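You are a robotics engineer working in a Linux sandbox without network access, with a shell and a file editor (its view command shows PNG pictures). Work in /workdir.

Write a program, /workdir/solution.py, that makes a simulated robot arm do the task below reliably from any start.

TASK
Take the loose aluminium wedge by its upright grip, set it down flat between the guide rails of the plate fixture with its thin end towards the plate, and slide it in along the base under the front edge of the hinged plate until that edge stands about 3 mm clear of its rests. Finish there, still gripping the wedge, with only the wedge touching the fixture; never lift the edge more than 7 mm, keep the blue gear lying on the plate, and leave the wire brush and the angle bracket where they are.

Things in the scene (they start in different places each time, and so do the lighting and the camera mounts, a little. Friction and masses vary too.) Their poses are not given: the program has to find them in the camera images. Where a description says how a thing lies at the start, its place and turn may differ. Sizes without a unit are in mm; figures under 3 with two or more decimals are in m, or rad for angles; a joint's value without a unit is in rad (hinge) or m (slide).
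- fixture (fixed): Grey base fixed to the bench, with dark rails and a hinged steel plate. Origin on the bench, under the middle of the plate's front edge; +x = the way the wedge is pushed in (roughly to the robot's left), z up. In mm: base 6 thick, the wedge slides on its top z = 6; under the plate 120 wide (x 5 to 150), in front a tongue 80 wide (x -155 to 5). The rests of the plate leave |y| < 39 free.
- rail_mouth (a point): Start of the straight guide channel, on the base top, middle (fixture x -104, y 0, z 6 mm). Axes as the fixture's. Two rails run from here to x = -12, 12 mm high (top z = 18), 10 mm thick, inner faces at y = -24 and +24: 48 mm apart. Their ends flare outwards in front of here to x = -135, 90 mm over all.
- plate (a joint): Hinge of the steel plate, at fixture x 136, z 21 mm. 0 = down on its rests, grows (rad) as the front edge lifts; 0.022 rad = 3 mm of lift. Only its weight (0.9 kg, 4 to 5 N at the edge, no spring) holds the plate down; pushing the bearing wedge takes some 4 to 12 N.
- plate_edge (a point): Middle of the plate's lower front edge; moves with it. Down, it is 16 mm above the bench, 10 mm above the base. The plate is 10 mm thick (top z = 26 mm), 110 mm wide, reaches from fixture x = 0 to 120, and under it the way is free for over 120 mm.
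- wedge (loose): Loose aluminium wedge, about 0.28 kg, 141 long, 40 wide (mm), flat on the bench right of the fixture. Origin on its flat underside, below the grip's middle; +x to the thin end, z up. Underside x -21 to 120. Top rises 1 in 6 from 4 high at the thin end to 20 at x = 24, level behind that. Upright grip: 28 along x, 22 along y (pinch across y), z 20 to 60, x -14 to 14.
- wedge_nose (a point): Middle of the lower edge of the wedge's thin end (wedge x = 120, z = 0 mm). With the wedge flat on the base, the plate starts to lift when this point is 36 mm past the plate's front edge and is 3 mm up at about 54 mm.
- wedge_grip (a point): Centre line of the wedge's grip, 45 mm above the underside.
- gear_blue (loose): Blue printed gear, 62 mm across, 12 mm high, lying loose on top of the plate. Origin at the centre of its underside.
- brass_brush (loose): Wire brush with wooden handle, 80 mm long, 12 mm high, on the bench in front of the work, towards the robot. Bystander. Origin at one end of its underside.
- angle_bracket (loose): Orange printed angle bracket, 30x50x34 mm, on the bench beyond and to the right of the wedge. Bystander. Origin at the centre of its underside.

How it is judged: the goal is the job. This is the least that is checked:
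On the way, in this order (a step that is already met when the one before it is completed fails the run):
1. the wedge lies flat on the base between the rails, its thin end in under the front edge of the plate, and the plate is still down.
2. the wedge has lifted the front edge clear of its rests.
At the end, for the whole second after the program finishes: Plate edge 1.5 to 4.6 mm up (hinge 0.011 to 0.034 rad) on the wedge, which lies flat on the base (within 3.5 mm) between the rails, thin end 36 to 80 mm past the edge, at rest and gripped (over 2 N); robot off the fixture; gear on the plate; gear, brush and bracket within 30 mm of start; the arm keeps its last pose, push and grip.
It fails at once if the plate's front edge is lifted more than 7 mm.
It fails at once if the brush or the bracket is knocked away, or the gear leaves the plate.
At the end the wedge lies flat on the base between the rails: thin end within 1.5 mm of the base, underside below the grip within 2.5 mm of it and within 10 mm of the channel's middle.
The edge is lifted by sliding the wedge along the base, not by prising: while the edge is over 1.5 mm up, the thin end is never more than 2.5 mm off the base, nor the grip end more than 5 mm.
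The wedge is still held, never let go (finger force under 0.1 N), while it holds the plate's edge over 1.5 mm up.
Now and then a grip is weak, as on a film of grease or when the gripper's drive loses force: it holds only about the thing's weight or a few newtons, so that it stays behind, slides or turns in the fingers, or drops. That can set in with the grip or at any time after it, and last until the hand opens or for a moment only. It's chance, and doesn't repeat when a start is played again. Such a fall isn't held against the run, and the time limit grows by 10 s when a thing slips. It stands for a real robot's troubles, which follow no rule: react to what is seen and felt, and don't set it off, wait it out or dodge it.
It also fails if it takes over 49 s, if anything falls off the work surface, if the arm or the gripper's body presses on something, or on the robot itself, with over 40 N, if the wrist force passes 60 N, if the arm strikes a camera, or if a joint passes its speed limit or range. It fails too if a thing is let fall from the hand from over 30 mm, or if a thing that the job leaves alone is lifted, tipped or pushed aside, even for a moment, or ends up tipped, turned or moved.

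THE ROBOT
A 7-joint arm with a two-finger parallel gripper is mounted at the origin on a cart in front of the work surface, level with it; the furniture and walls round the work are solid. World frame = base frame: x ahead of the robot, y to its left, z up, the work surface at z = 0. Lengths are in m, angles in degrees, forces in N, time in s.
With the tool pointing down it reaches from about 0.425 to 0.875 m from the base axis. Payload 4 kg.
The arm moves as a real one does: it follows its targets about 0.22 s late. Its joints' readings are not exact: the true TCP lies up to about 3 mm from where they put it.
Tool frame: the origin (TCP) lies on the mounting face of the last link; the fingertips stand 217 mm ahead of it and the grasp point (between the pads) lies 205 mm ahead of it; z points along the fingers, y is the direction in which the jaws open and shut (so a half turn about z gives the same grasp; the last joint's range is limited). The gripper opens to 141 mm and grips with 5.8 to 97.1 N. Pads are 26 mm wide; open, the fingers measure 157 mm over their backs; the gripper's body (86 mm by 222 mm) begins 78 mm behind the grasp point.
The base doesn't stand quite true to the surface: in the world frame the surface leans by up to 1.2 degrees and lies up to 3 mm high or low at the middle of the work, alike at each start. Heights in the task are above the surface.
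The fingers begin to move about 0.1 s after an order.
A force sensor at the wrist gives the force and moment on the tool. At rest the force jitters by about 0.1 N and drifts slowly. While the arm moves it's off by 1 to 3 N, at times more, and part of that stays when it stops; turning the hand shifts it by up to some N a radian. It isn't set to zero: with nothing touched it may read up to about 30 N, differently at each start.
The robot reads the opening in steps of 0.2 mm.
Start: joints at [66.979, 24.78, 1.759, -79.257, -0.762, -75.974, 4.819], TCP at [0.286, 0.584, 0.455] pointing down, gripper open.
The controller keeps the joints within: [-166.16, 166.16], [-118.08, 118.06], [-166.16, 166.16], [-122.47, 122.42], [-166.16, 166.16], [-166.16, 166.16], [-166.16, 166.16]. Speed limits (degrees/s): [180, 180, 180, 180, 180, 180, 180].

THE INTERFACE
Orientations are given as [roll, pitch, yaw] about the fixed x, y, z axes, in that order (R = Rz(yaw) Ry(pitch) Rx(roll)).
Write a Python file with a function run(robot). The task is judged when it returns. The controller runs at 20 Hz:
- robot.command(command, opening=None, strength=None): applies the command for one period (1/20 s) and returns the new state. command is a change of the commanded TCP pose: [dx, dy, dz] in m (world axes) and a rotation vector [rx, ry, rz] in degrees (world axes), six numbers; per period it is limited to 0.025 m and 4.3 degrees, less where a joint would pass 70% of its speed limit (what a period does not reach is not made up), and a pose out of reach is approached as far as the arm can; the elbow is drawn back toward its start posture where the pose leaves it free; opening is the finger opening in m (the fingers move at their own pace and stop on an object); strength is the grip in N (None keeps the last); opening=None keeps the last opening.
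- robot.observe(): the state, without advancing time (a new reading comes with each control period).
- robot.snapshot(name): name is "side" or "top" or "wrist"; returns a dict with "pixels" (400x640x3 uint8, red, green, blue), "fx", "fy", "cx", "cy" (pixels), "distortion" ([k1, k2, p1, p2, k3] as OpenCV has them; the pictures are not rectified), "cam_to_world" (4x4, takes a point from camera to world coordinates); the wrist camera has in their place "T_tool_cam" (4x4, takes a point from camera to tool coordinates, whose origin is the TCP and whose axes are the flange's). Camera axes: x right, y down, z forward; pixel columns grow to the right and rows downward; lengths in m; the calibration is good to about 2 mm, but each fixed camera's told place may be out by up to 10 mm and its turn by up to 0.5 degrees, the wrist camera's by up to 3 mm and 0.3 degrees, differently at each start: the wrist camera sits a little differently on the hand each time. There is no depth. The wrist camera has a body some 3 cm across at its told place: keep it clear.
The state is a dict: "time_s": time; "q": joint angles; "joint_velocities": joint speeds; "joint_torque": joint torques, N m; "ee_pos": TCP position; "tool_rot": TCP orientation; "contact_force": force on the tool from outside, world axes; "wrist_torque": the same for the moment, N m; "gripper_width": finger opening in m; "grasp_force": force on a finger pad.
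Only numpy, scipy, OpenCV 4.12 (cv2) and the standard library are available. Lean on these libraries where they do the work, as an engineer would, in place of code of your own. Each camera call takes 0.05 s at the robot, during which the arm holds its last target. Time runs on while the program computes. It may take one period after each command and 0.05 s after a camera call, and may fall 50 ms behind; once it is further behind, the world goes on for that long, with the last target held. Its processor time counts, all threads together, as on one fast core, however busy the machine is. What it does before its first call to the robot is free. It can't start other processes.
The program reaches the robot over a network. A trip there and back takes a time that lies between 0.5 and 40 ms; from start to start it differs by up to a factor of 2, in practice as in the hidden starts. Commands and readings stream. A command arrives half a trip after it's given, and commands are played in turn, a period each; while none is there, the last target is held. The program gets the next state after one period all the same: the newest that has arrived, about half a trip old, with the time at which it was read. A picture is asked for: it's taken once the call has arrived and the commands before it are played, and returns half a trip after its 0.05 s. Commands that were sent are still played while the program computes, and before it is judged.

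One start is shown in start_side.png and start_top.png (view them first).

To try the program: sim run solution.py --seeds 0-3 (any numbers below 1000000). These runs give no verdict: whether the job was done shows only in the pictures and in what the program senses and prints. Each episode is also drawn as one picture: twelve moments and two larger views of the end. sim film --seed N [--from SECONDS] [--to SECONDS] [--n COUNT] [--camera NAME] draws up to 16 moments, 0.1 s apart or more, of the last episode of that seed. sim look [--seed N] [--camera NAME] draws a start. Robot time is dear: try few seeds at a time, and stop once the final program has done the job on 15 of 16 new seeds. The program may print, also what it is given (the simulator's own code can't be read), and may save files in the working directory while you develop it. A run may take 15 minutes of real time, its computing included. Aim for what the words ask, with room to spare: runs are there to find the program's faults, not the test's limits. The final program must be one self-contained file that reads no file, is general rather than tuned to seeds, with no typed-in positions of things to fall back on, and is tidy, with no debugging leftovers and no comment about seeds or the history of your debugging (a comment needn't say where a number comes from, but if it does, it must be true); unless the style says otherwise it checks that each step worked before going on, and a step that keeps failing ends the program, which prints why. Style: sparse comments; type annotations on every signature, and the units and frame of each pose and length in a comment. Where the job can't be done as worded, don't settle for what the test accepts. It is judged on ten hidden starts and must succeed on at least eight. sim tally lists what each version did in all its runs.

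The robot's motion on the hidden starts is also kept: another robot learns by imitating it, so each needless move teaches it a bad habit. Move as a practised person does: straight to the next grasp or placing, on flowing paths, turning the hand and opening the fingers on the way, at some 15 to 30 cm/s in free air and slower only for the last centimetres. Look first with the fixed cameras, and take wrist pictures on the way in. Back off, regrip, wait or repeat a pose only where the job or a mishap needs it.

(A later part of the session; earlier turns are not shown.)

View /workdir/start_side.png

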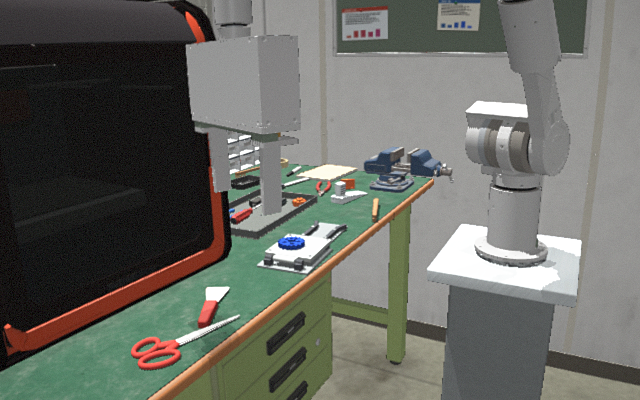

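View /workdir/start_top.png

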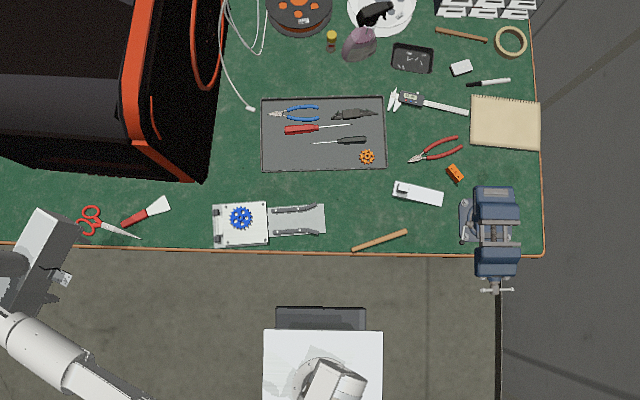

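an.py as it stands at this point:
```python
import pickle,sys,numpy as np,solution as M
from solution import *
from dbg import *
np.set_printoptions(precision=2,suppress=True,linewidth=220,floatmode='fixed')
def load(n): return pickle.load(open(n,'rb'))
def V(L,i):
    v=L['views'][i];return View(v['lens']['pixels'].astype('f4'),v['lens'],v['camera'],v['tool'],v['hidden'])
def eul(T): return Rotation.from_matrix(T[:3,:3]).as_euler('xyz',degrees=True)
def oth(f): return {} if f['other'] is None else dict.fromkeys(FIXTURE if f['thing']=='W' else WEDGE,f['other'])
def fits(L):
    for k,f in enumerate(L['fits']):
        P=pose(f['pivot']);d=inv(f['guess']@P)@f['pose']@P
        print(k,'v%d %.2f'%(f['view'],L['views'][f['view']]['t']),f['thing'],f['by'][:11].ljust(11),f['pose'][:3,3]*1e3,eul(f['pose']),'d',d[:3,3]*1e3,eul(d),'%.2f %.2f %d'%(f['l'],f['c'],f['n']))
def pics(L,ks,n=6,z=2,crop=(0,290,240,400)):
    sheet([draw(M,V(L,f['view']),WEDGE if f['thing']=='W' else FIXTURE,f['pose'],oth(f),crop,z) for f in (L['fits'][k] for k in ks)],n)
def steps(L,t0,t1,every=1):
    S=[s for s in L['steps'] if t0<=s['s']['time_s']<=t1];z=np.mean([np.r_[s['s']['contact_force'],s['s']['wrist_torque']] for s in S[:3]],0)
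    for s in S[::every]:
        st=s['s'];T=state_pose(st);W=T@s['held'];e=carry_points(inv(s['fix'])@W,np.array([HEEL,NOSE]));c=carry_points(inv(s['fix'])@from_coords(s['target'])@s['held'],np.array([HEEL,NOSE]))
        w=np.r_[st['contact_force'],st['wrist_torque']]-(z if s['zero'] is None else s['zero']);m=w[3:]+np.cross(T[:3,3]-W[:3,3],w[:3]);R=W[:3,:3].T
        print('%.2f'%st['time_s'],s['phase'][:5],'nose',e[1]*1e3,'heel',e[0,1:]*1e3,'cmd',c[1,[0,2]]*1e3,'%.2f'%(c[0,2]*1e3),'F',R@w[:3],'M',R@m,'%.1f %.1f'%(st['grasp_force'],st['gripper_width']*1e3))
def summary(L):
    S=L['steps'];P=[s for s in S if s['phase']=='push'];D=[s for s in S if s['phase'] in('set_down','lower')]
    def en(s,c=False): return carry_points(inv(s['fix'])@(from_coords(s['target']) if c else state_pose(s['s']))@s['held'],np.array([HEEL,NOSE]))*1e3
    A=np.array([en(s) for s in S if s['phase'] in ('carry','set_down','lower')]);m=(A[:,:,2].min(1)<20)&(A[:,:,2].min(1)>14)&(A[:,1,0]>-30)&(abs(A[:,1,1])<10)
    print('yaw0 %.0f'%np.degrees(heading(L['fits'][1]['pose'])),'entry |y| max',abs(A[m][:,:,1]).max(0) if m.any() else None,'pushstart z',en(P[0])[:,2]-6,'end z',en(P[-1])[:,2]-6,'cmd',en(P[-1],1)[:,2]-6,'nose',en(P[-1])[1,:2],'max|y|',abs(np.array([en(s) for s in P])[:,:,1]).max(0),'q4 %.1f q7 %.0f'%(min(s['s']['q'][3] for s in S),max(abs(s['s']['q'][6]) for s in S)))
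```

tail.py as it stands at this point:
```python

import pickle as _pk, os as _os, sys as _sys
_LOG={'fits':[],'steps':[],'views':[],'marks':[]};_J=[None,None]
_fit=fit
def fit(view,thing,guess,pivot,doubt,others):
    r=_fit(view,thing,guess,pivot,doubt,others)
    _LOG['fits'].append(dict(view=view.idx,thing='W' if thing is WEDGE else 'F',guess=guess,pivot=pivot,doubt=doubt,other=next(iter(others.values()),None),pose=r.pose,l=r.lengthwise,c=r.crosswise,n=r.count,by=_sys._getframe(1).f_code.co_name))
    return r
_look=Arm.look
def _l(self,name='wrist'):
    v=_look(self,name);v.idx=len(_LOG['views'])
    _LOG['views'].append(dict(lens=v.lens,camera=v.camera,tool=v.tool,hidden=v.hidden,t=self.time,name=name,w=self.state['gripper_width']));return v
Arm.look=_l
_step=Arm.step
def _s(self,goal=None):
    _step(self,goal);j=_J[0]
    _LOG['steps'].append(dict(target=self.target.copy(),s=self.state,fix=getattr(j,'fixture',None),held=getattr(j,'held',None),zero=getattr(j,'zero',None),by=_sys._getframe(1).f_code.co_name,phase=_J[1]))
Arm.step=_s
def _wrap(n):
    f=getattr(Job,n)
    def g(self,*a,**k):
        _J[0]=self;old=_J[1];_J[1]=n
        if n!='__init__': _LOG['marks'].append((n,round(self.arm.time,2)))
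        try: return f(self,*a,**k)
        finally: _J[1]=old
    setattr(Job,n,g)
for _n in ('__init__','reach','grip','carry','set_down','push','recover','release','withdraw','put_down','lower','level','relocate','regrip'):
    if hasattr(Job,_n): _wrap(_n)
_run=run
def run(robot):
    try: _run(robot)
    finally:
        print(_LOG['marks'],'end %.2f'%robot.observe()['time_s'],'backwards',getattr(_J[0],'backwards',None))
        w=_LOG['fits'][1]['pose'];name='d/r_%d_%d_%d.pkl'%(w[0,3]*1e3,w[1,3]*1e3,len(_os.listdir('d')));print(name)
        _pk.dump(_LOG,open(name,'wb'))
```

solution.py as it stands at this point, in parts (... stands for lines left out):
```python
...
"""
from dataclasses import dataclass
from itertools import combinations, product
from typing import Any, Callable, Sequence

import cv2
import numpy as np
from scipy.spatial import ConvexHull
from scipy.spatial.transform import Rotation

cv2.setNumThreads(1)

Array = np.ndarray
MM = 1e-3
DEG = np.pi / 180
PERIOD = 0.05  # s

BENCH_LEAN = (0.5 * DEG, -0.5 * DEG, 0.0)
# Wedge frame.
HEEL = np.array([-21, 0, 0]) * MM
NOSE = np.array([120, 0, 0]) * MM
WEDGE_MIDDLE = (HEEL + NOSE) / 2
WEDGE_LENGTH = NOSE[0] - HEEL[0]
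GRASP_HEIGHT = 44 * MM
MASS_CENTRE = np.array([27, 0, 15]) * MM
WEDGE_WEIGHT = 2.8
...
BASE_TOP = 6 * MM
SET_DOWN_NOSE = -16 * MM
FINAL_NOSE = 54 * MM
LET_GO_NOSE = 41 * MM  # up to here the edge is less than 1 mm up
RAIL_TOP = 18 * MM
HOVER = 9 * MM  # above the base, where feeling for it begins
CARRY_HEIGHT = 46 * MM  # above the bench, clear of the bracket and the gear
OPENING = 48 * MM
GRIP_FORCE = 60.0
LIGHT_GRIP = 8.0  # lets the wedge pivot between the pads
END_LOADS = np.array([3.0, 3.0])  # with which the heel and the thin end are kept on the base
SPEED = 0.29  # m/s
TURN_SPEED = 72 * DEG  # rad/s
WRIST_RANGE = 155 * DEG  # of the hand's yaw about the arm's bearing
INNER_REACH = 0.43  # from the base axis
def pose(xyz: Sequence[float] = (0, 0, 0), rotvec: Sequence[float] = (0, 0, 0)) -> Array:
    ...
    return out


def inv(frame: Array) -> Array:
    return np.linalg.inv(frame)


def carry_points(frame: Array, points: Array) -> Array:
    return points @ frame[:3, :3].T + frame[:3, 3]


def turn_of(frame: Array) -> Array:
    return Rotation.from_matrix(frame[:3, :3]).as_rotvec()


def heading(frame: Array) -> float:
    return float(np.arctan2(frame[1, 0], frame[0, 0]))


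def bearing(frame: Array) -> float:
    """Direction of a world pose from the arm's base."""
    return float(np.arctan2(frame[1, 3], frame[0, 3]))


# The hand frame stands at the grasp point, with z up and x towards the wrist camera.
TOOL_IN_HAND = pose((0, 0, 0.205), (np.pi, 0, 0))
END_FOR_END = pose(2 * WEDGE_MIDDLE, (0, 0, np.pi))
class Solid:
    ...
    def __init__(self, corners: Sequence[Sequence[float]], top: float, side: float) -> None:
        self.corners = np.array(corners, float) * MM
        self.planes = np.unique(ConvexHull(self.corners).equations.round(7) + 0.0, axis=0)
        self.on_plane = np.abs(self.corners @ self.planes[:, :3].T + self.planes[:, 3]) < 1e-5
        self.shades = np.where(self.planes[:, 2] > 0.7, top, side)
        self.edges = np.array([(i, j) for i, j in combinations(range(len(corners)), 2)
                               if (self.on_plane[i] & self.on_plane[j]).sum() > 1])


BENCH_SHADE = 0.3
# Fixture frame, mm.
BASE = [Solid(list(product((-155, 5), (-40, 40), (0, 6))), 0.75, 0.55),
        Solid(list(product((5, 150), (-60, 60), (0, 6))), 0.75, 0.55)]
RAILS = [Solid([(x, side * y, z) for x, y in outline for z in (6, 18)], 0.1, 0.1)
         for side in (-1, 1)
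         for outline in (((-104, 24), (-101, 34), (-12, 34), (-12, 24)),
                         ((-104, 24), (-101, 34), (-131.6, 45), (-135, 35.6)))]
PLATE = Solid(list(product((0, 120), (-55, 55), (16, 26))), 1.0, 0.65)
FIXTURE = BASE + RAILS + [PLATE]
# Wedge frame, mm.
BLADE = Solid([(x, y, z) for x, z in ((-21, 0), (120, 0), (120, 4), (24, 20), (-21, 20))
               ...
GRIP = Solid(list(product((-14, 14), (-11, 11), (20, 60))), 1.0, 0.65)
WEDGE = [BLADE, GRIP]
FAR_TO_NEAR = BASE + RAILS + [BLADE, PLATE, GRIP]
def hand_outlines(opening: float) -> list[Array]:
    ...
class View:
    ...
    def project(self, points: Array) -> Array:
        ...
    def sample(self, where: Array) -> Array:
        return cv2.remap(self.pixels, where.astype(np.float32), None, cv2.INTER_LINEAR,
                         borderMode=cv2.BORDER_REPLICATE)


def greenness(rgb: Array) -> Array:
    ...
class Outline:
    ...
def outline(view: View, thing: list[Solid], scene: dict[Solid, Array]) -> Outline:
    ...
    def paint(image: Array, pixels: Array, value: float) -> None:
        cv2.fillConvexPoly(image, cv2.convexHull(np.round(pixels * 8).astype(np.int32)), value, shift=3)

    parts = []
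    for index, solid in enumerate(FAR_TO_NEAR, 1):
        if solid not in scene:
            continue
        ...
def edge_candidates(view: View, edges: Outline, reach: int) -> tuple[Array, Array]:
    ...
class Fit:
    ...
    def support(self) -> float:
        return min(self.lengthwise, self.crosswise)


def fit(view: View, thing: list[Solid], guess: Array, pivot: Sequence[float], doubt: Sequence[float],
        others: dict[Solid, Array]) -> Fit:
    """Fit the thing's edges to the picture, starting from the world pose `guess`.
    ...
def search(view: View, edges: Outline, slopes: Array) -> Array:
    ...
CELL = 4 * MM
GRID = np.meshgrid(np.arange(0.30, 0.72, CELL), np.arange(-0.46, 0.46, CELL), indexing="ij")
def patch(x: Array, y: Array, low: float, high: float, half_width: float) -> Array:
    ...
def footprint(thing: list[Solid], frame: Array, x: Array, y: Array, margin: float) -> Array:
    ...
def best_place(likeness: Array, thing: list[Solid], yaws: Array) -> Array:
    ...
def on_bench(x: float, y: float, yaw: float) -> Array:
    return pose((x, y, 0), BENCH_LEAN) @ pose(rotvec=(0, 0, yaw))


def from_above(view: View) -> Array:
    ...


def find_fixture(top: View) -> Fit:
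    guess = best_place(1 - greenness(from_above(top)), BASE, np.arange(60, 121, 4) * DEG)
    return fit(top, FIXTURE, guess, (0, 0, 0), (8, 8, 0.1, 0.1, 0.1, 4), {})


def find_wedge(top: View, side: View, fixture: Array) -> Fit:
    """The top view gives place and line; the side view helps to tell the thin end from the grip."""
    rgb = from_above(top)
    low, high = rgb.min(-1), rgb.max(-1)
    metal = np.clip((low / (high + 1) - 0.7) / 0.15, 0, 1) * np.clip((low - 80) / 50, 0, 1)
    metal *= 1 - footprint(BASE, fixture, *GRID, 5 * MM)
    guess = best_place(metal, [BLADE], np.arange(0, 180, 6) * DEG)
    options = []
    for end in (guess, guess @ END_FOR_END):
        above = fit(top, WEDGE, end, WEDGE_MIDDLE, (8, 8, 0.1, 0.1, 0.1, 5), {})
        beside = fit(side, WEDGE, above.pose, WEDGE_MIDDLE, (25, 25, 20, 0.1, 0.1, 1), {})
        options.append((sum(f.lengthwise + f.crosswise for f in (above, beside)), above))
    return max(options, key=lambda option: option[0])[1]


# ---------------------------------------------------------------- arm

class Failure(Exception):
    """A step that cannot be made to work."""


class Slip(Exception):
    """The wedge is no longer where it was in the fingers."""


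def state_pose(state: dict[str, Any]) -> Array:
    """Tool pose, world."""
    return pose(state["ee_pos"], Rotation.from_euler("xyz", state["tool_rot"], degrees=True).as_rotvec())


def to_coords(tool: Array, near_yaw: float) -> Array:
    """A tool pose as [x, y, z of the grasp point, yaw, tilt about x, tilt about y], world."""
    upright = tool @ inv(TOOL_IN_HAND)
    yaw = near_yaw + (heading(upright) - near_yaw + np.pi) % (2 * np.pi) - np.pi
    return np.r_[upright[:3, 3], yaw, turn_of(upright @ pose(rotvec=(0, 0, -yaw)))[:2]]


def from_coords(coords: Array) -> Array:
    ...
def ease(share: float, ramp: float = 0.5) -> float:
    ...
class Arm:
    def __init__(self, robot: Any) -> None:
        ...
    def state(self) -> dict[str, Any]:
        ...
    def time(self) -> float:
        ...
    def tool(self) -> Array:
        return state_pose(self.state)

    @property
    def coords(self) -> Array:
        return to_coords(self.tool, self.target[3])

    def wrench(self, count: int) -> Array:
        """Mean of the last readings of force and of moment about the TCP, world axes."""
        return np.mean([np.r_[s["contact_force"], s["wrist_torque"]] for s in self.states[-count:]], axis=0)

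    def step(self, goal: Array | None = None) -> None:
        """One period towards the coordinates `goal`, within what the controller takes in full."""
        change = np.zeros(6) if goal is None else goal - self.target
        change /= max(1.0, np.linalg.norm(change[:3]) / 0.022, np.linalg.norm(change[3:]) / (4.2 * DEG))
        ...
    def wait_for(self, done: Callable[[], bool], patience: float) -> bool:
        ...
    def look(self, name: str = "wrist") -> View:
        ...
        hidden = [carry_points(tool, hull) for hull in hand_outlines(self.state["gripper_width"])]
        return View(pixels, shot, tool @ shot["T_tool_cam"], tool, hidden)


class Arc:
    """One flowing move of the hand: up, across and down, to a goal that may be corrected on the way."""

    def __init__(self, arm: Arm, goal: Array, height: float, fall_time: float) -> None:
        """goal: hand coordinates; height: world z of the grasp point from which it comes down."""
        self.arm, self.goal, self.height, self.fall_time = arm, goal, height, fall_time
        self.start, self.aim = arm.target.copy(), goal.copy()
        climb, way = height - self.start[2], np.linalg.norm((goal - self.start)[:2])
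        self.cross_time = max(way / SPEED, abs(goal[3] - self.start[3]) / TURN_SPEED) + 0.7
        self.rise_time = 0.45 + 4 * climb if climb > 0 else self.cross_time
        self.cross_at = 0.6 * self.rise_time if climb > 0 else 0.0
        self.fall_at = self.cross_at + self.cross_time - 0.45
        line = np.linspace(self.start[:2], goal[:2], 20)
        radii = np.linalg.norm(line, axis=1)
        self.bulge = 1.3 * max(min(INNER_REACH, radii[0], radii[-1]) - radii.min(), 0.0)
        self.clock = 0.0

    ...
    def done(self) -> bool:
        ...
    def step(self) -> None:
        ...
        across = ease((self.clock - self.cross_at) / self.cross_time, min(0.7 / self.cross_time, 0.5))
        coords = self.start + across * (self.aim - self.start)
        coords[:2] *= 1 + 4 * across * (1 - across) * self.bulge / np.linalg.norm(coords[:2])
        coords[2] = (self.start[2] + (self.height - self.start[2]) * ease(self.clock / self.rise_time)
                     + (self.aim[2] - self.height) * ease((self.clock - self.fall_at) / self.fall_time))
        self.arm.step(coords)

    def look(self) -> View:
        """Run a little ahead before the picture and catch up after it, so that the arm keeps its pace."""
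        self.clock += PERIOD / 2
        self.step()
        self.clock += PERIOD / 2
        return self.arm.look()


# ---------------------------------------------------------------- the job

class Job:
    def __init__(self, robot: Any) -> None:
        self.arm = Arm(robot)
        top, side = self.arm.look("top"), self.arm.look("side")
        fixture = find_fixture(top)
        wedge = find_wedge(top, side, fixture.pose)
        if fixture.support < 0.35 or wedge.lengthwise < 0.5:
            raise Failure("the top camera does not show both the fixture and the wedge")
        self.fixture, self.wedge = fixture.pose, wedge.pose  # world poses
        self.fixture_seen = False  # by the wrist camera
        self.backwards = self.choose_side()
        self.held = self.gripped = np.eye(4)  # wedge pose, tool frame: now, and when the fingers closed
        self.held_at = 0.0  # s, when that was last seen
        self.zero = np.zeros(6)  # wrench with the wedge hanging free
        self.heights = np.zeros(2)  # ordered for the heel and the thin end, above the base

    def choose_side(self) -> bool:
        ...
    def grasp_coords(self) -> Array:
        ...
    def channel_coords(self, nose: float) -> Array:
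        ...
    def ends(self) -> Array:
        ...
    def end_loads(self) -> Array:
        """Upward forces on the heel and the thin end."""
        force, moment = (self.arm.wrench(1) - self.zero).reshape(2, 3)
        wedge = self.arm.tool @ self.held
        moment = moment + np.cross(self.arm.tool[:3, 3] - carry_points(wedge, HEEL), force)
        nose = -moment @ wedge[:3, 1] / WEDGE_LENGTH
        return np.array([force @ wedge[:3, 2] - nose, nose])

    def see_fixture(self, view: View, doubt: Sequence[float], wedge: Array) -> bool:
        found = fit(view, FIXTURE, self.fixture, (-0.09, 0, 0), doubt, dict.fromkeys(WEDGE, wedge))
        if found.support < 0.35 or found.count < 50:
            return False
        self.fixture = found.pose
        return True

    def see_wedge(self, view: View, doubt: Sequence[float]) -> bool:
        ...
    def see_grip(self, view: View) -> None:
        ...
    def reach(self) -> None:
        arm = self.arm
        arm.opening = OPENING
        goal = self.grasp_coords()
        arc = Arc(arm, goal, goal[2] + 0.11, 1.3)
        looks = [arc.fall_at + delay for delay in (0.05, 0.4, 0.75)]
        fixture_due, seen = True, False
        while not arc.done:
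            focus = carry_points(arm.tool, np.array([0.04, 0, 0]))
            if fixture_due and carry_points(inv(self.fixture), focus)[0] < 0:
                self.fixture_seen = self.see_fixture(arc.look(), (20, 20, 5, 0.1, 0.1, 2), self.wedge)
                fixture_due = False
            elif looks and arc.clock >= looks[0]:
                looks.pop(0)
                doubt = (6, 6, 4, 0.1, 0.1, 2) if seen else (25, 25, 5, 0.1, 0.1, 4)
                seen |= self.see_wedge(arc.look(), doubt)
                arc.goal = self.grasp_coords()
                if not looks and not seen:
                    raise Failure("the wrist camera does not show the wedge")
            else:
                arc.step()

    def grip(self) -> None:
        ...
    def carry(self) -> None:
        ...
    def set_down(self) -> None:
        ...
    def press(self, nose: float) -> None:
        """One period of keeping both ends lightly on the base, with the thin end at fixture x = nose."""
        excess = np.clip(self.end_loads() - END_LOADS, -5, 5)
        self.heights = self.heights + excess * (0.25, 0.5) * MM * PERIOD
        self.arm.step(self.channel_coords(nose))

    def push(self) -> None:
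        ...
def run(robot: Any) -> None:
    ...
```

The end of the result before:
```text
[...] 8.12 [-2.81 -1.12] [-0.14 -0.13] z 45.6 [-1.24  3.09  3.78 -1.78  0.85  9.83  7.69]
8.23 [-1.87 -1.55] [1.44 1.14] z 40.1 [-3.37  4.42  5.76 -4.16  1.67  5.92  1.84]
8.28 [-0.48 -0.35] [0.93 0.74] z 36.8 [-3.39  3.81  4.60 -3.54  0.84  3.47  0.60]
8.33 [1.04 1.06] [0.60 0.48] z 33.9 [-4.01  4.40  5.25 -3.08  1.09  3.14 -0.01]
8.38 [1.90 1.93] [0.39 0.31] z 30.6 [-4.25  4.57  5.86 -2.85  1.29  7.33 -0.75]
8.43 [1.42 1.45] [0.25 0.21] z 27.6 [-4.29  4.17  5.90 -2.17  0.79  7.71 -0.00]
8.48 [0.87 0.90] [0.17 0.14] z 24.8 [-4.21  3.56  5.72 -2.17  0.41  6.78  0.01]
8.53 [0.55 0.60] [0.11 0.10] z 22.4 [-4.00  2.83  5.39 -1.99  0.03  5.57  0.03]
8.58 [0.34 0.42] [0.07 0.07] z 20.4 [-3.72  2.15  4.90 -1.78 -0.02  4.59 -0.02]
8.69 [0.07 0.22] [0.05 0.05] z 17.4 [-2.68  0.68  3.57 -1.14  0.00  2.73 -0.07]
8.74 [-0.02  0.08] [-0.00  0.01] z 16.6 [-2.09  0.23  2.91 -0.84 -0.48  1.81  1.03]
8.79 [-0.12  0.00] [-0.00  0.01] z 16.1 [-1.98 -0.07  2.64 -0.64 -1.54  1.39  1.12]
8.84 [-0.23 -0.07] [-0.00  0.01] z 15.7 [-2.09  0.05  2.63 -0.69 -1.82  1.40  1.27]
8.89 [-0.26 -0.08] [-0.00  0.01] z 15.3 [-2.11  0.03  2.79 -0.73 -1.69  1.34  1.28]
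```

```bash
cd /workdir; cp solution.py v1.py; cat > job.part <<'E'
# ---------------------------------------------------------------- the job

class Job:
    def __init__(self, robot: Any) -> None:
        self.arm = Arm(robot)
        top, side = self.arm.look("top"), self.arm.look("side")
        fixture = find_fixture(top)
        wedge = find_wedge(top, side, fixture.pose)
        if fixture.lengthwise < 0.4 or wedge.lengthwise < 0.4:
            raise Failure("the top camera does not show both the fixture and the wedge")
        self.fixture = fixture.pose  # world
        self.wedge = wedge.pose  # world, where it was last seen
        self.held = np.eye(4)  # wedge pose, tool frame
        self.gripped = np.eye(4)  # the same when the fingers closed
        self.zero = np.zeros(6)  # wrench with the wedge hanging free
        self.heights = np.zeros(2)  # ordered for the heel and the thin end, above the base
        self.in_channel = False
        # The wrist camera faces the thin end, unless the short way round then exceeds the last joint's range.
        yaw = heading(self.fixture) - wrap(heading(self.fixture) - heading(self.wedge))
        self.facing_heel = abs(yaw - bearing(self.wedge)) > WRIST_RANGE

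    def work(self) -> None:
        self.reach(pass_fixture=True)
        for _ in range(ATTEMPTS):
            try:
                if self.arm.opening:
                    self.grip()
                if not self.in_channel:
                    self.carry()
                    self.set_down()
                self.push()
                return
            except Snag as mishap:
                print(f"{self.arm.time:.1f} s: {mishap}")
            except Slip as mishap:
                print(f"{self.arm.time:.1f} s: {mishap}")
                if self.in_channel and self.halt_in_place():
                    return
                if not self.in_channel or self.withdraw():
                    self.let_go()
                    self.find_again()
        raise Failure(f"the wedge was not in place after {ATTEMPTS} attempts")

    # -------- geometry and senses

    def hand_over(self, x: float, z: float) -> Array:
        """Hand coordinates with the grasp point at (x, 0, z) of the lying wedge."""
        hand = self.wedge @ pose((x, 0, z), (0, 0, np.pi * self.facing_heel))
        return to_coords(hand @ TOOL_IN_HAND, bearing(self.wedge))

    def hand_in_channel(self, nose: float) -> Array:
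        """Hand coordinates with the thin end at fixture x = nose and both ends at their ordered heights."""
        pitch = (self.heights[0] - self.heights[1]) / WEDGE_LENGTH
        wedge = self.fixture @ pose((nose, 0, BASE_TOP + self.heights[1]), (0, pitch, 0)) @ pose(-NOSE)
        return to_coords(wedge @ inv(self.held), 0.0)

    def ends(self) -> Array:
        """Heel and thin end of the held wedge, fixture frame, but with z above the base."""
        wedge = inv(self.fixture) @ self.arm.tool @ self.held
        return transform(wedge, np.array([HEEL, NOSE])) - (0, 0, BASE_TOP)

    def depth(self) -> float:
        """Fixture x of the thin end."""
        return float(self.ends()[1, 0])

    def end_loads(self) -> Array:
        """Upward forces on the heel and the thin end."""
        force, moment = (self.arm.wrench(1) - self.zero).reshape(2, 3)
        wedge = self.arm.tool @ self.held
        moment = moment + np.cross(self.arm.tool[:3, 3] - transform(wedge, HEEL), force)
        nose = -moment @ wedge[:3, 1] / WEDGE_LENGTH
        return np.array([force @ wedge[:3, 2] - nose, nose])

    def slipped(self) -> Array:
        """Pose of the grip's middle in the frame it had when the fingers closed."""
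        return inv(self.gripped @ pose(GRIP_MIDDLE)) @ self.held @ pose(GRIP_MIDDLE)

    def see_fixture(self, view: View, doubt: Sequence[float], wedge: Array) -> bool:
        found = fit(view, FIXTURE, self.fixture, CHANNEL_MIDDLE, doubt, dict.fromkeys(WEDGE, wedge))
        if found.lengthwise < 0.45 or found.crosswise < 0.25 or found.count < 40:
            return False
        self.fixture = found.pose
        return True

    def see_wedge(self, view: View, doubt: Sequence[float]) -> bool:
        found = fit(view, WEDGE, self.wedge, (0, 0, 0), doubt, dict.fromkeys(FIXTURE, self.fixture))
        if found.support < 0.4 or found.count < 30:
            return False
        self.wedge = found.pose
        return True

    def see_grip(self, view: View) -> bool:
        """Follow the wedge in the fingers. Shadows mimic edges, so a move must fit clearly better than none."""
        guess, fixture = view.tool @ self.held, dict.fromkeys(FIXTURE, self.fixture)
        found = fit(view, WEDGE, guess, GRIP_MIDDLE, (0.2, 0.2, 0.2, 0.05, 0.1, 0.05), fixture)
        if found.crosswise < 0.6:
            doubt = (16, 0.3, 2, 0.1, 0.5, 0.1) if self.in_channel else (6, 0.3, 10, 0.1, 6, 0.1)
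            moved = fit(view, WEDGE, guess, GRIP_MIDDLE, doubt, fixture)
            if moved.crosswise > max(found.crosswise + 0.2, 0.5):
                found, move = moved, inv(guess) @ moved.pose
                self.held = self.held @ (pose((move[0, 3], 0, 0)) if self.in_channel else move)
        if found.crosswise < 0.3:
            return False
        self.wedge = view.tool @ self.held
        return True

    def check_grip(self, view: View | None = None) -> None:
        state = self.arm.state
        if abs(state["gripper_width"] - GRIP_WIDTH) > 3 * MM:
            raise Slip("the grip is not between the fingers")
        if state["grasp_force"] < 0.3 * GRIP_FORCE and not (self.in_channel and self.depth() > LET_GO_NOSE):
            raise Slip("the fingers have lost force")
        if view is None:
            return
        if not self.see_grip(view):
            raise Slip("the wedge is not seen where it was in the fingers")
        slip = self.slipped()
        if np.linalg.norm(slip[:3, 3]) > SLIP_LIMIT or np.linalg.norm(turn_of(slip)) > 3 * DEG:
            raise Slip("the wedge has moved in the fingers")

    # -------- steps

    def reach(self, pass_fixture: bool) -> None:
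        arm = self.arm
        arm.opening = OPENING
        goal = self.hand_over(0, GRASP_HEIGHT)
        arc = Arc(arm, goal, goal[2] + 0.11, 1.3)
        looks, seen = [arc.fall_at + delay for delay in (0.05, 0.4, 0.75)], False
        while not arc.done:
            if pass_fixture and transform(inv(self.fixture) @ arm.tool, VIEW_CENTRE)[0] < 0:
                self.see_fixture(arc.look(), (20, 20, 5, 0.1, 0.1, 2), self.wedge)
                pass_fixture = False
            elif looks and arc.clock >= looks[0]:
                looks.pop(0)
                seen |= self.see_wedge(arc.look(), (8, 8, 4, 0.1, 0.1, 3) if seen else (25, 25, 5, 0.1, 0.1, 4))
                arc.goal = self.hand_over(0, GRASP_HEIGHT)
                if len(looks) < 2 and not seen:
                    self.find_again(close_by=False)
                    return
            else:
                arc.step()

    def grip(self) -> None:
        arm = self.arm
        arm.wait_for(lambda: arm.lag < 6 * MM, 1.0)
        arm.opening, arm.strength = 0.0, GRIP_FORCE
        arm.wait_for(lambda: arm.state["gripper_width"] < GRIP_WIDTH + 12 * MM, 1.0)
        empty = arm.wrench(2)
        arm.wait_for(lambda: arm.state["grasp_force"] > 0.7 * GRIP_FORCE, 0.6)
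        view = arm.look()
        # The pads square the wedge up, all but its pitch.
        hand = view.tool @ inv(TOOL_IN_HAND) @ pose(rotvec=(0, 0, np.pi * self.facing_heel))
        offset = inv(hand) @ self.wedge
        askew = np.linalg.norm(self.wedge[:3, 2] - self.fixture[:3, 2]) > 1 * DEG
        self.wedge = hand @ pose(offset[:3, 3] * (1, 0, 1), turn_of(offset) * (0, 1, 0))
        seen = self.see_wedge(view, (5, 5, 3 if askew else 1.5, 0.1, 2 if askew else 0.1, 0.6))
        self.held = self.gripped = inv(view.tool) @ self.wedge
        weight = np.array([0, 0, -WEDGE_WEIGHT])
        self.zero = empty + np.r_[weight, np.cross(transform(self.wedge, MASS_CENTRE) - view.tool[:3, 3], weight)]
        self.heights = self.ends()[:, 2] - PRELOAD
        self.in_channel = lies_in_channel(self.wedge, self.fixture)
        if not seen:
            raise Slip("the wedge is not seen between the fingers")
        self.check_grip()

    def carry(self) -> None:
        arm = self.arm
        self.heights = np.full(2, OVER_RAILS)
        goal = self.hand_in_channel(SET_DOWN_NOSE)
        arc = Arc(arm, goal, goal[2] + CARRY_RISE, 0.85, end_inwards=True)
        due, doubt = 0.3, (14, 14, 3, 0.1, 0.1, 1.2)
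        while not arc.done:
            if arc.clock < due:
                arc.step()
                self.check_grip()
                continue
            view = arc.look()
            due = arc.clock + 0.3
            self.check_grip(view)
            if arc.clock > arc.fall_at + 0.2 and self.see_fixture(view, doubt, self.wedge):
                doubt = (5, 5, 3, 0.1, 0.1, 0.7)
            arc.goal = self.hand_in_channel(SET_DOWN_NOSE)

    def set_down(self) -> None:
        arm = self.arm
        view = arm.look()
        self.check_grip(view)
        if not self.see_fixture(view, (7, 7, 3, 0.1, 0.1, 0.7), self.wedge):
            raise Snag("the rails are not seen below the wedge")
        deadline = arm.time + 5
        while True:
            ends = self.ends()
            if ends[:, 2].min() > FEEL_FROM:
                self.zero = arm.wrench(4, skip=2)
            if self.end_loads().sum() > (4.0 if ends[:, 2].min() > FEEL_FROM else 2.5):
                break
            if self.heights.min() < -6 * MM:
                raise Slip("the base is not felt under the wedge")
            if arm.time > deadline:
                raise Snag("the wedge does not come in line with the rails")
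            if self.heights.min() < FEEL_FROM:
                self.heights = self.heights - 0.009 * PERIOD
            elif np.abs(ends[:, 1]).max() < 2.3 * MM or ends[:, 2].max() < OVER_RAILS - 6 * MM:
                self.heights = self.heights - 0.025 * PERIOD
            arm.step(self.hand_in_channel(SET_DOWN_NOSE))
            self.check_grip()
        if ends[:, 2].min() > OVER_RAILS - 8 * MM:
            self.heights = ends[:, 2] + 3 * MM
            arm.step(self.hand_in_channel(SET_DOWN_NOSE))
            raise Snag("the wedge has met a rail")
        self.heights = ends[:, 2] - PRELOAD
        self.in_channel = True

    def press(self, nose: float) -> None:
        """One period of keeping both ends lightly on the base, with the thin end at fixture x = nose."""
        loads = self.end_loads()
        excess = np.clip(loads - loads.clip(*END_LOADS), -3, 8)
        self.heights = self.heights + excess * (0.25, 0.5) * MM * PERIOD
        self.arm.step(self.hand_in_channel(nose))

    def push(self) -> None:
        arm = self.arm
        start = self.depth()
        duration = 0.9 + abs(FINAL_NOSE - start) / PUSH_SPEED
        clock, due, waited = 0.0, 0.2, 0.0
        while clock < duration or abs(self.depth() - FINAL_NOSE) > 1.2 * MM:
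            # An end that is still in the air comes down before the slide gathers pace.
            afloat = self.end_loads() < 0.7
            if afloat.any() and 0.3 < clock < 0.45:
                self.heights = self.heights - afloat * 0.002 * PERIOD
                waited += PERIOD
            else:
                clock += PERIOD
            self.press(start + (FINAL_NOSE - start) * ease(clock / duration, 0.35))
            self.check_grip()
            if clock + waited > due and clock < duration:
                due = clock + waited + 0.3
                self.check_grip(arm.look())
            if waited > 4 or clock > duration + 2:
                raise Slip("the wedge does not follow the hand along the base")
        self.check_grip(arm.look())
        if not self.in_place():
            raise Slip("the wedge is not held at its depth")

    def in_place(self) -> bool:
        return abs(self.depth() - FINAL_NOSE) < 4 * MM and self.arm.state["grasp_force"] > 4

    # -------- mishaps

    def halt_in_place(self) -> bool:
        """Stop pushing; true if the wedge is held at its depth all the same."""
        nose = self.depth()
        for _ in range(5):
            self.press(nose)
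        return self.see_grip(self.arm.look()) and self.in_place()

    def withdraw(self) -> bool:
        """Draw the wedge back until the plate is down enough to let go; false if the grip is too weak."""
        nose = self.depth()
        for _ in range(12):
            if self.depth() < LET_GO_NOSE:
                return True
            if self.slipped()[0, 3] > SLIP_LIMIT:
                break
            for _ in range(5):
                nose = max(nose - 0.015 * PERIOD, LET_GO_NOSE - 6 * MM)
                self.press(nose)
            self.see_grip(self.arm.look())
        return False

    def let_go(self) -> None:
        """Open the hand, after lowering the wedge onto whatever is below if it still hangs in the fingers."""
        arm = self.arm
        if not self.in_channel:
            goal = arm.target.copy()
            goal[2] = min(goal[2], arm.coords[2])
            lowest = on_bench(*goal[:2], 0.0)[2, 3] + GRASP_HEIGHT
            start = arm.time
            while goal[2] > lowest and arm.state["gripper_width"] > GRIP_WIDTH - 3 * MM:
                if arm.time < start + 0.4:
                    zero = arm.wrench(3)
                else:
                    arm.strength = LIGHT_GRIP
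                    if (arm.wrench(1) - zero)[2] > 8:
                        goal[2] = arm.coords[2]
                        break
                goal[2] -= 0.035 * PERIOD
                arm.step(goal)
            arm.step(goal)
            arm.wait_for(lambda: arm.lag < 2 * MM, 0.5)
        arm.opening = OPENING
        arm.wait_for(lambda: arm.state["gripper_width"] > OPENING - 6 * MM, 1.0)

    def find_again(self, close_by: bool = True) -> None:
        """Find the wedge after a mishap and bring the open fingers round its grip."""
        arm = self.arm
        trail = [self.wedge]
        if close_by:
            trail.append(arm.tool @ self.held)
            found = find_fallen_wedge(arm.look(), trail[1:], (0,), self.fixture)
            if found.support > 0.6:
                self.wedge = found.pose
                goal = self.hand_over(0, GRASP_HEIGHT)
                away = goal - arm.coords
                if np.linalg.norm(away[:2]) < 25 * MM and np.abs(away[3:]).max() < 8 * DEG:
                    Arc(arm, goal, arm.target[2], 0.6).finish()
                    return
                trail.append(found.pose)
        for height in (0.19, 0.27):
            self.wedge = on_bench(*trail[-1][:2, 3], heading(trail[-1]))
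            goal = self.hand_over(0.09 * self.facing_heel, height)
            goal[:2] *= max(INNER_REACH / np.linalg.norm(goal[:2]), 1.0)
            Arc(arm, goal, goal[2], 0.45).finish()
            view = arm.look()
            guesses = trail + wedge_guesses(view, self.fixture)
            found = find_fallen_wedge(view, guesses, (-24, -12, 0, 12, 24), self.fixture)
            if found.support > 0.55:
                self.wedge = found.pose
                self.reach(pass_fixture=False)
                return
        raise Failure("the wedge is not found lying with its grip up")


def run(robot: Any) -> None:
    try:
        job = Job(robot)
        job.work()
    except Failure as reason:
        print(f"Stopped: {reason}.")
    else:
        print(f"Done: the thin end is {job.depth() / MM:.1f} mm past the plate's edge.")
E
python3 - <<'E'
s=open('v1.py').read()
s=s[:s.index('# ---------------------------------------------------------------- the job')]
s=s.replace('carry_points','transform')
a=s.index('BENCH_LEAN =');b=s.index('def pose(')
s=s[:a]+'''# How the bench leans in the world frame (rotation vector), measured by touch; it is the same at each start.
BENCH_LEAN = (0.52 * DEG, -0.72 * DEG, 0.0)

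# Wedge frame.
HEEL = np.array([-21, 0, 0]) * MM
NOSE = np.array([120, 0, 0]) * MM
WEDGE_MIDDLE = (HEEL + NOSE) / 2
WEDGE_LENGTH = NOSE[0] - HEEL[0]
MASS_CENTRE = np.array([27, 0, 15]) * MM
GRASP_HEIGHT = 44 * MM
GRIP_MIDDLE = (0, 0, GRASP_HEIGHT)
GRIP_WIDTH = 22 * MM
WEDGE_WEIGHT = 2.8

# Fixture frame.
BASE_TOP = 6 * MM
CHANNEL_MIDDLE = (-90 * MM, 0, 0)
SET_DOWN_NOSE = -16 * MM  # x of the thin end
LET_GO_NOSE = 41 * MM  # up to here the edge is less than 1 mm up
FINAL_NOSE = 54 * MM

# Heights of the wedge's underside above the base as the wrist camera gauges them, some 4 mm too high.
OVER_RAILS = 20 * MM
FEEL_FROM = 8 * MM
CARRY_RISE = 26 * MM  # above OVER_RAILS; clears the bracket and the gear
PRELOAD = np.array([0.5, 0.8]) * MM  # heel and thin end are ordered this far into the base
END_LOADS = (3.0, 8.0)  # least and most force with which each end is kept on the base

OPENING = 48 * MM
GRIP_FORCE = 60.0
LIGHT_GRIP = 8.0  # lets the wedge pivot between the pads
SLIP_LIMIT = 6 * MM
ATTEMPTS = 5
SPEED = 0.29  # m/s
PUSH_SPEED = 0.05  # m/s
TURN_SPEED = 72 * DEG  # rad/s
WRIST_RANGE = 155 * DEG  # of the hand's yaw about the arm's bearing
INNER_REACH = 0.43  # from the base axis
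VIEW_CENTRE = np.array([0.04, 0, 0])  # tool frame: above the middle of what the wrist camera sees


'''+s[b:]
s=s.replace("from scipy.spatial import ConvexHull","from scipy.optimize import linprog\nfrom scipy.spatial import ConvexHull")
s=s.replace('def bearing(','''def wrap(angle: float) -> float:
    return (angle + np.pi) % (2 * np.pi) - np.pi


def bearing(''')
s=s.replace("near_yaw + (heading(upright) - near_yaw + np.pi) % (2 * np.pi) - np.pi","near_yaw + wrap(heading(upright) - near_yaw)")
s=s.replace("for z in (6, 18)], 0.1, 0.1)","for z in (6, 18)], 0.2, 0.2)")
s=s.replace(", None, cv2.INTER_LINEAR,\n                         borderMode=cv2.BORDER_REPLICATE)",", None, cv2.INTER_LINEAR)")
s=s.replace('''    return pose((x, y, 0), BENCH_LEAN) @ pose(rotvec=(0, 0, yaw))''','''    """World pose of a thing that lies flat on the bench."""
    z = np.cross(BENCH_LEAN, (x - GRID[0].mean(), y, 0))[2] + BENCH_HEIGHT
    return pose((x, y, z), BENCH_LEAN) @ pose(rotvec=(0, 0, yaw))''').replace("0.72 * DEG, 0.0)\n","0.72 * DEG, 0.0)\nBENCH_HEIGHT = 3 * MM\n")
a=s.index('def find_wedge(');b=s.index('# ---------------------------------------------------------------- arm')
s=s[:a]+'''def wedge_guesses(view: View, fixture: Array) -> list[Array]:
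    """World poses, end for end, of the bright bar that lies on the bench beside the fixture."""
    rgb = from_above(view)
    low, high = rgb.min(-1), rgb.max(-1)
    metal = np.clip((low / (high + 1) - 0.7) / 0.15, 0, 1) * np.clip((low - 80) / 50, 0, 1)
    metal *= 1 - footprint(BASE, fixture, *GRID, 5 * MM)
    guess = best_place(metal, [BLADE], np.arange(0, 180, 6) * DEG)
    return [guess, guess @ END_FOR_END]


def find_wedge(top: View, side: View, fixture: Array) -> Fit:
    """The top view gives place and line; the side view helps to tell the thin end from the grip."""
    options = []
    for guess in wedge_guesses(top, fixture):
        above = fit(top, WEDGE, guess, WEDGE_MIDDLE, (8, 8, 0.1, 0.1, 0.1, 5), {})
        beside = fit(side, WEDGE, above.pose, WEDGE_MIDDLE, (25, 25, 20, 0.1, 0.1, 1), {})
        options.append((above.score + beside.score, above))
    return max(options, key=lambda option: option[0])[1]


def at_rest(wedge: Array, fixture: Array) -> Array:
    """World pose in which the wedge settles on bench, base and rails, without moving sideways."""
    flat = on_bench(*wedge[:2, 3], heading(wedge))
    sole = np.array(list(product(np.linspace(-19, 118, 40), np.linspace(-18, 18, 13), [0]))) * MM
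    ground = np.zeros(len(sole))
    for part in BASE + RAILS:
        top = part.corners[:, 2].max()
        probe = transform(inv(fixture) @ flat, sole) * (1, 1, 0) + (0, 0, top - MM)
        inside = (probe @ part.planes[:, :3].T + part.planes[:, 3] < 0).all(1)
        ground[inside] = np.maximum(ground[inside], top)
    slope_x, slope_y, height = linprog([*MASS_CENTRE[:2], 1], A_ub=-np.c_[sole[:, :2], np.ones(len(sole))],
                                       b_ub=-ground, bounds=(None, None)).x
    return flat @ pose((0, 0, height), (np.arctan(slope_y), -np.arctan(slope_x), 0))


def find_fallen_wedge(view: View, guesses: list[Array], turns: Sequence[float], fixture: Array) -> Fit:
    """The best fit near the guesses (world poses), each tried with the given turns (degrees)."""
    others = dict.fromkeys(FIXTURE, fixture)
    rough = [fit(view, WEDGE, at_rest(guess @ pose(rotvec=(0, 0, turn * DEG)), fixture), MASS_CENTRE,
                 (25, 25, 3, 1, 1, 7), others) for guess, turn in product(guesses, turns)]
    fine = []
    for found in sorted(rough, key=lambda f: f.score)[-3:]:
        for _ in range(2):
            rest = at_rest(found.pose, fixture)
            tilt = 3 if is_askew(rest, fixture) else 0.1
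            found = fit(view, WEDGE, rest, MASS_CENTRE, (6, 6, 2, tilt, tilt, 3), others)
        fine.append(found)
    return max(fine, key=lambda f: f.score)


def is_askew(wedge: Array, fixture: Array) -> bool:
    return bool(np.linalg.norm(wedge[:3, 2] - fixture[:3, 2]) > 1 * DEG)


def lies_in_channel(wedge: Array, fixture: Array) -> bool:
    ends = transform(inv(fixture) @ wedge, np.array([HEEL, NOSE]))
    return bool(ends[1, 0] > SET_DOWN_NOSE - 10 * MM and np.abs(ends[:, 1]).max() < 9 * MM
                and ends[:, 2].max() < BASE_TOP + FEEL_FROM + 2 * MM)


'''+s[b:]
s=s.replace('''        return min(self.lengthwise, self.crosswise)
''','''        return min(self.lengthwise, self.crosswise)

    @property
    def score(self) -> float:
        return self.lengthwise + self.crosswise
''')
s=s.replace('''def state_pose(''','''class Snag(Exception):
    """The wedge, still well held, did not go in between the rails."""


def state_pose(''')
s=s.replace('''    def wrench(self, count: int) -> Array:
        """Mean of the last readings of force and of moment about the TCP, world axes."""
        return np.mean([np.r_[s["contact_force"], s["wrist_torque"]] for s in self.states[-count:]], axis=0)''','''    @property
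    def lag(self) -> float:
        return float(np.linalg.norm((self.coords - self.target)[:3]))

    def wrench(self, count: int, skip: int = 0) -> Array:
        """Mean force and moment about the TCP, world axes, over `count` readings before the last `skip`."""
        readings = self.states[-count - skip:][:count]
        return np.mean([np.r_[s["contact_force"], s["wrist_torque"]] for s in readings], axis=0)''')
a=s.index('    def __init__(self, arm: Arm, goal');b=s.index('    def look(self) -> View:\n        """Run')
s=s[:a]+'''    def __init__(self, arm: Arm, goal: Array, height: float, fall_time: float, end_inwards: bool = False) -> None:
        """goal: hand coordinates; height: world z from which the grasp point comes down; fall_time: s.

        end_inwards curves the path so that the elbow need not reverse, and stick, as the hand comes down.
        """
        self.arm, self.goal, self.height, self.fall_time = arm, goal, height, fall_time
        self.start, self.aim = arm.target.copy(), goal.copy()
        climb, way = height - self.start[2], (goal - self.start)[:2]
        turn = np.linalg.norm((goal - self.start)[3:])
        self.cross_time = max(np.linalg.norm(way) / SPEED, turn / TURN_SPEED) + 0.7
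        self.rise_time = 0.45 + 4 * climb if climb > 0 else self.cross_time
        self.cross_at = 0.6 * self.rise_time if climb > 0 else 0.0
        self.fall_at = self.cross_at + self.cross_time - 0.45
        radii = np.linalg.norm(np.linspace(self.start[:2], goal[:2], 20), axis=1)
        self.bulge = 1.3 * max(min(INNER_REACH, radii[0], radii[-1]) - radii.min(), 0.0)
        if end_inwards:
            self.bulge = max(self.bulge, (way @ goal[:2] / radii[-1] + 0.15 * np.linalg.norm(way)) / 4)
        self.clock = 0.0

    @property
    def done(self) -> bool:
        return self.clock >= self.fall_at + self.fall_time

    def step(self) -> None:
        self.clock += PERIOD
        self.aim += 0.35 * (self.goal - self.aim)
        across = ease((self.clock - self.cross_at) / self.cross_time, min(0.7 / self.cross_time, 0.5))
        down = ease((self.clock - self.fall_at) / self.fall_time)
        drop = self.height - self.aim[2]
        coords = self.start + across * (self.aim - self.start)
        coords[:2] *= 1 + 4 * across * (1 - across) * self.bulge / np.linalg.norm(coords[:2])
        coords[:2] += across * (1 - down) * drop * np.tan([self.aim[5], -self.aim[4]])  # along the fingers
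        coords[2] = self.start[2] + (self.height - self.start[2]) * ease(self.clock / self.rise_time) - drop * down
        self.arm.step(coords)

    def finish(self) -> None:
        while not self.done:
            self.step()

'''+s[b:]
j=open('job.part').read().replace("askew = np.linalg.norm(self.wedge[:3, 2] - self.fixture[:3, 2]) > 1 * DEG","askew = is_askew(self.wedge, self.fixture)")
open('solution.py','w').write(s+j)
E
sed -i 's/carry_points/transform/g' an.py
sed -i "s/'recover','release','withdraw','put_down','lower','level','relocate','regrip'/'halt_in_place','withdraw','let_go','find_again'/; s/'backwards',None/'facing_heel',None/" tail.py
python3 -c "
from an import *
import time
for n in ('443_-286_3','452_-285_4','421_-97_5','384_-204_6','521_-283_7'):
  L=load('d/r_%s.pkl'%n);o=[]
  for f in L['fits']:
    if f['by']=='see_fixture':
      r=fit(V(L,f['view']),FIXTURE,f['guess'],f['pivot'],f['doubt'],oth(f));o.append('%.2f %.2f %d'%(r.lengthwise,r.crosswise,r.count))
  W=[f for f in L['fits'] if f['by']=='see_wedge'][-1]['pose'];print(o,W[:3,3]*1e3,on_bench(*W[:2,3],0)[2,3]*1e3)
t=time.time();print(at_rest(f['pose']@pose((-.12,.01,0),(0,0,.3)),f['pose']),time.time()-t)
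L=load('d/r_384_-204_6.pkl');pics(L,[5],n=1,z=3,crop=(0,290,120,520))"
```

View /workdir/v.png

```text
['0.85 0.71 476', '0.91 0.87 256', '0.84 0.85 346', '0.78 0.83 401'] [ 440.09 -285.01    1.33] -0.4399910133961434
['0.79 0.80 442', '0.52 0.79 55', '0.74 0.29 92'] [ 533.99 -231.86    1.88] 1.2223826733557777
['0.89 0.73 412', '0.55 0.76 47', '0.67 0.25 89'] [442.45  -5.41   2.08] 2.1271247320307216
['0.93 0.28 519', '0.88 0.81 287', '0.89 0.93 356', '0.92 0.96 375'] [ 394.13 -200.26   -1.24] -0.24844327734648963
['0.86 0.72 504', '0.59 0.80 73', '0.74 0.29 89'] [ 532.80 -290.47    3.04] 0.675439274290568
[[-0.25 -0.92  0.29  0.43]
 [ 0.96 -0.26 -0.03 -0.05]
 [ 0.10  0.28  0.96  0.01]
 [ 0.00  0.00  0.00  1.00]] 0.004019021987915039
```

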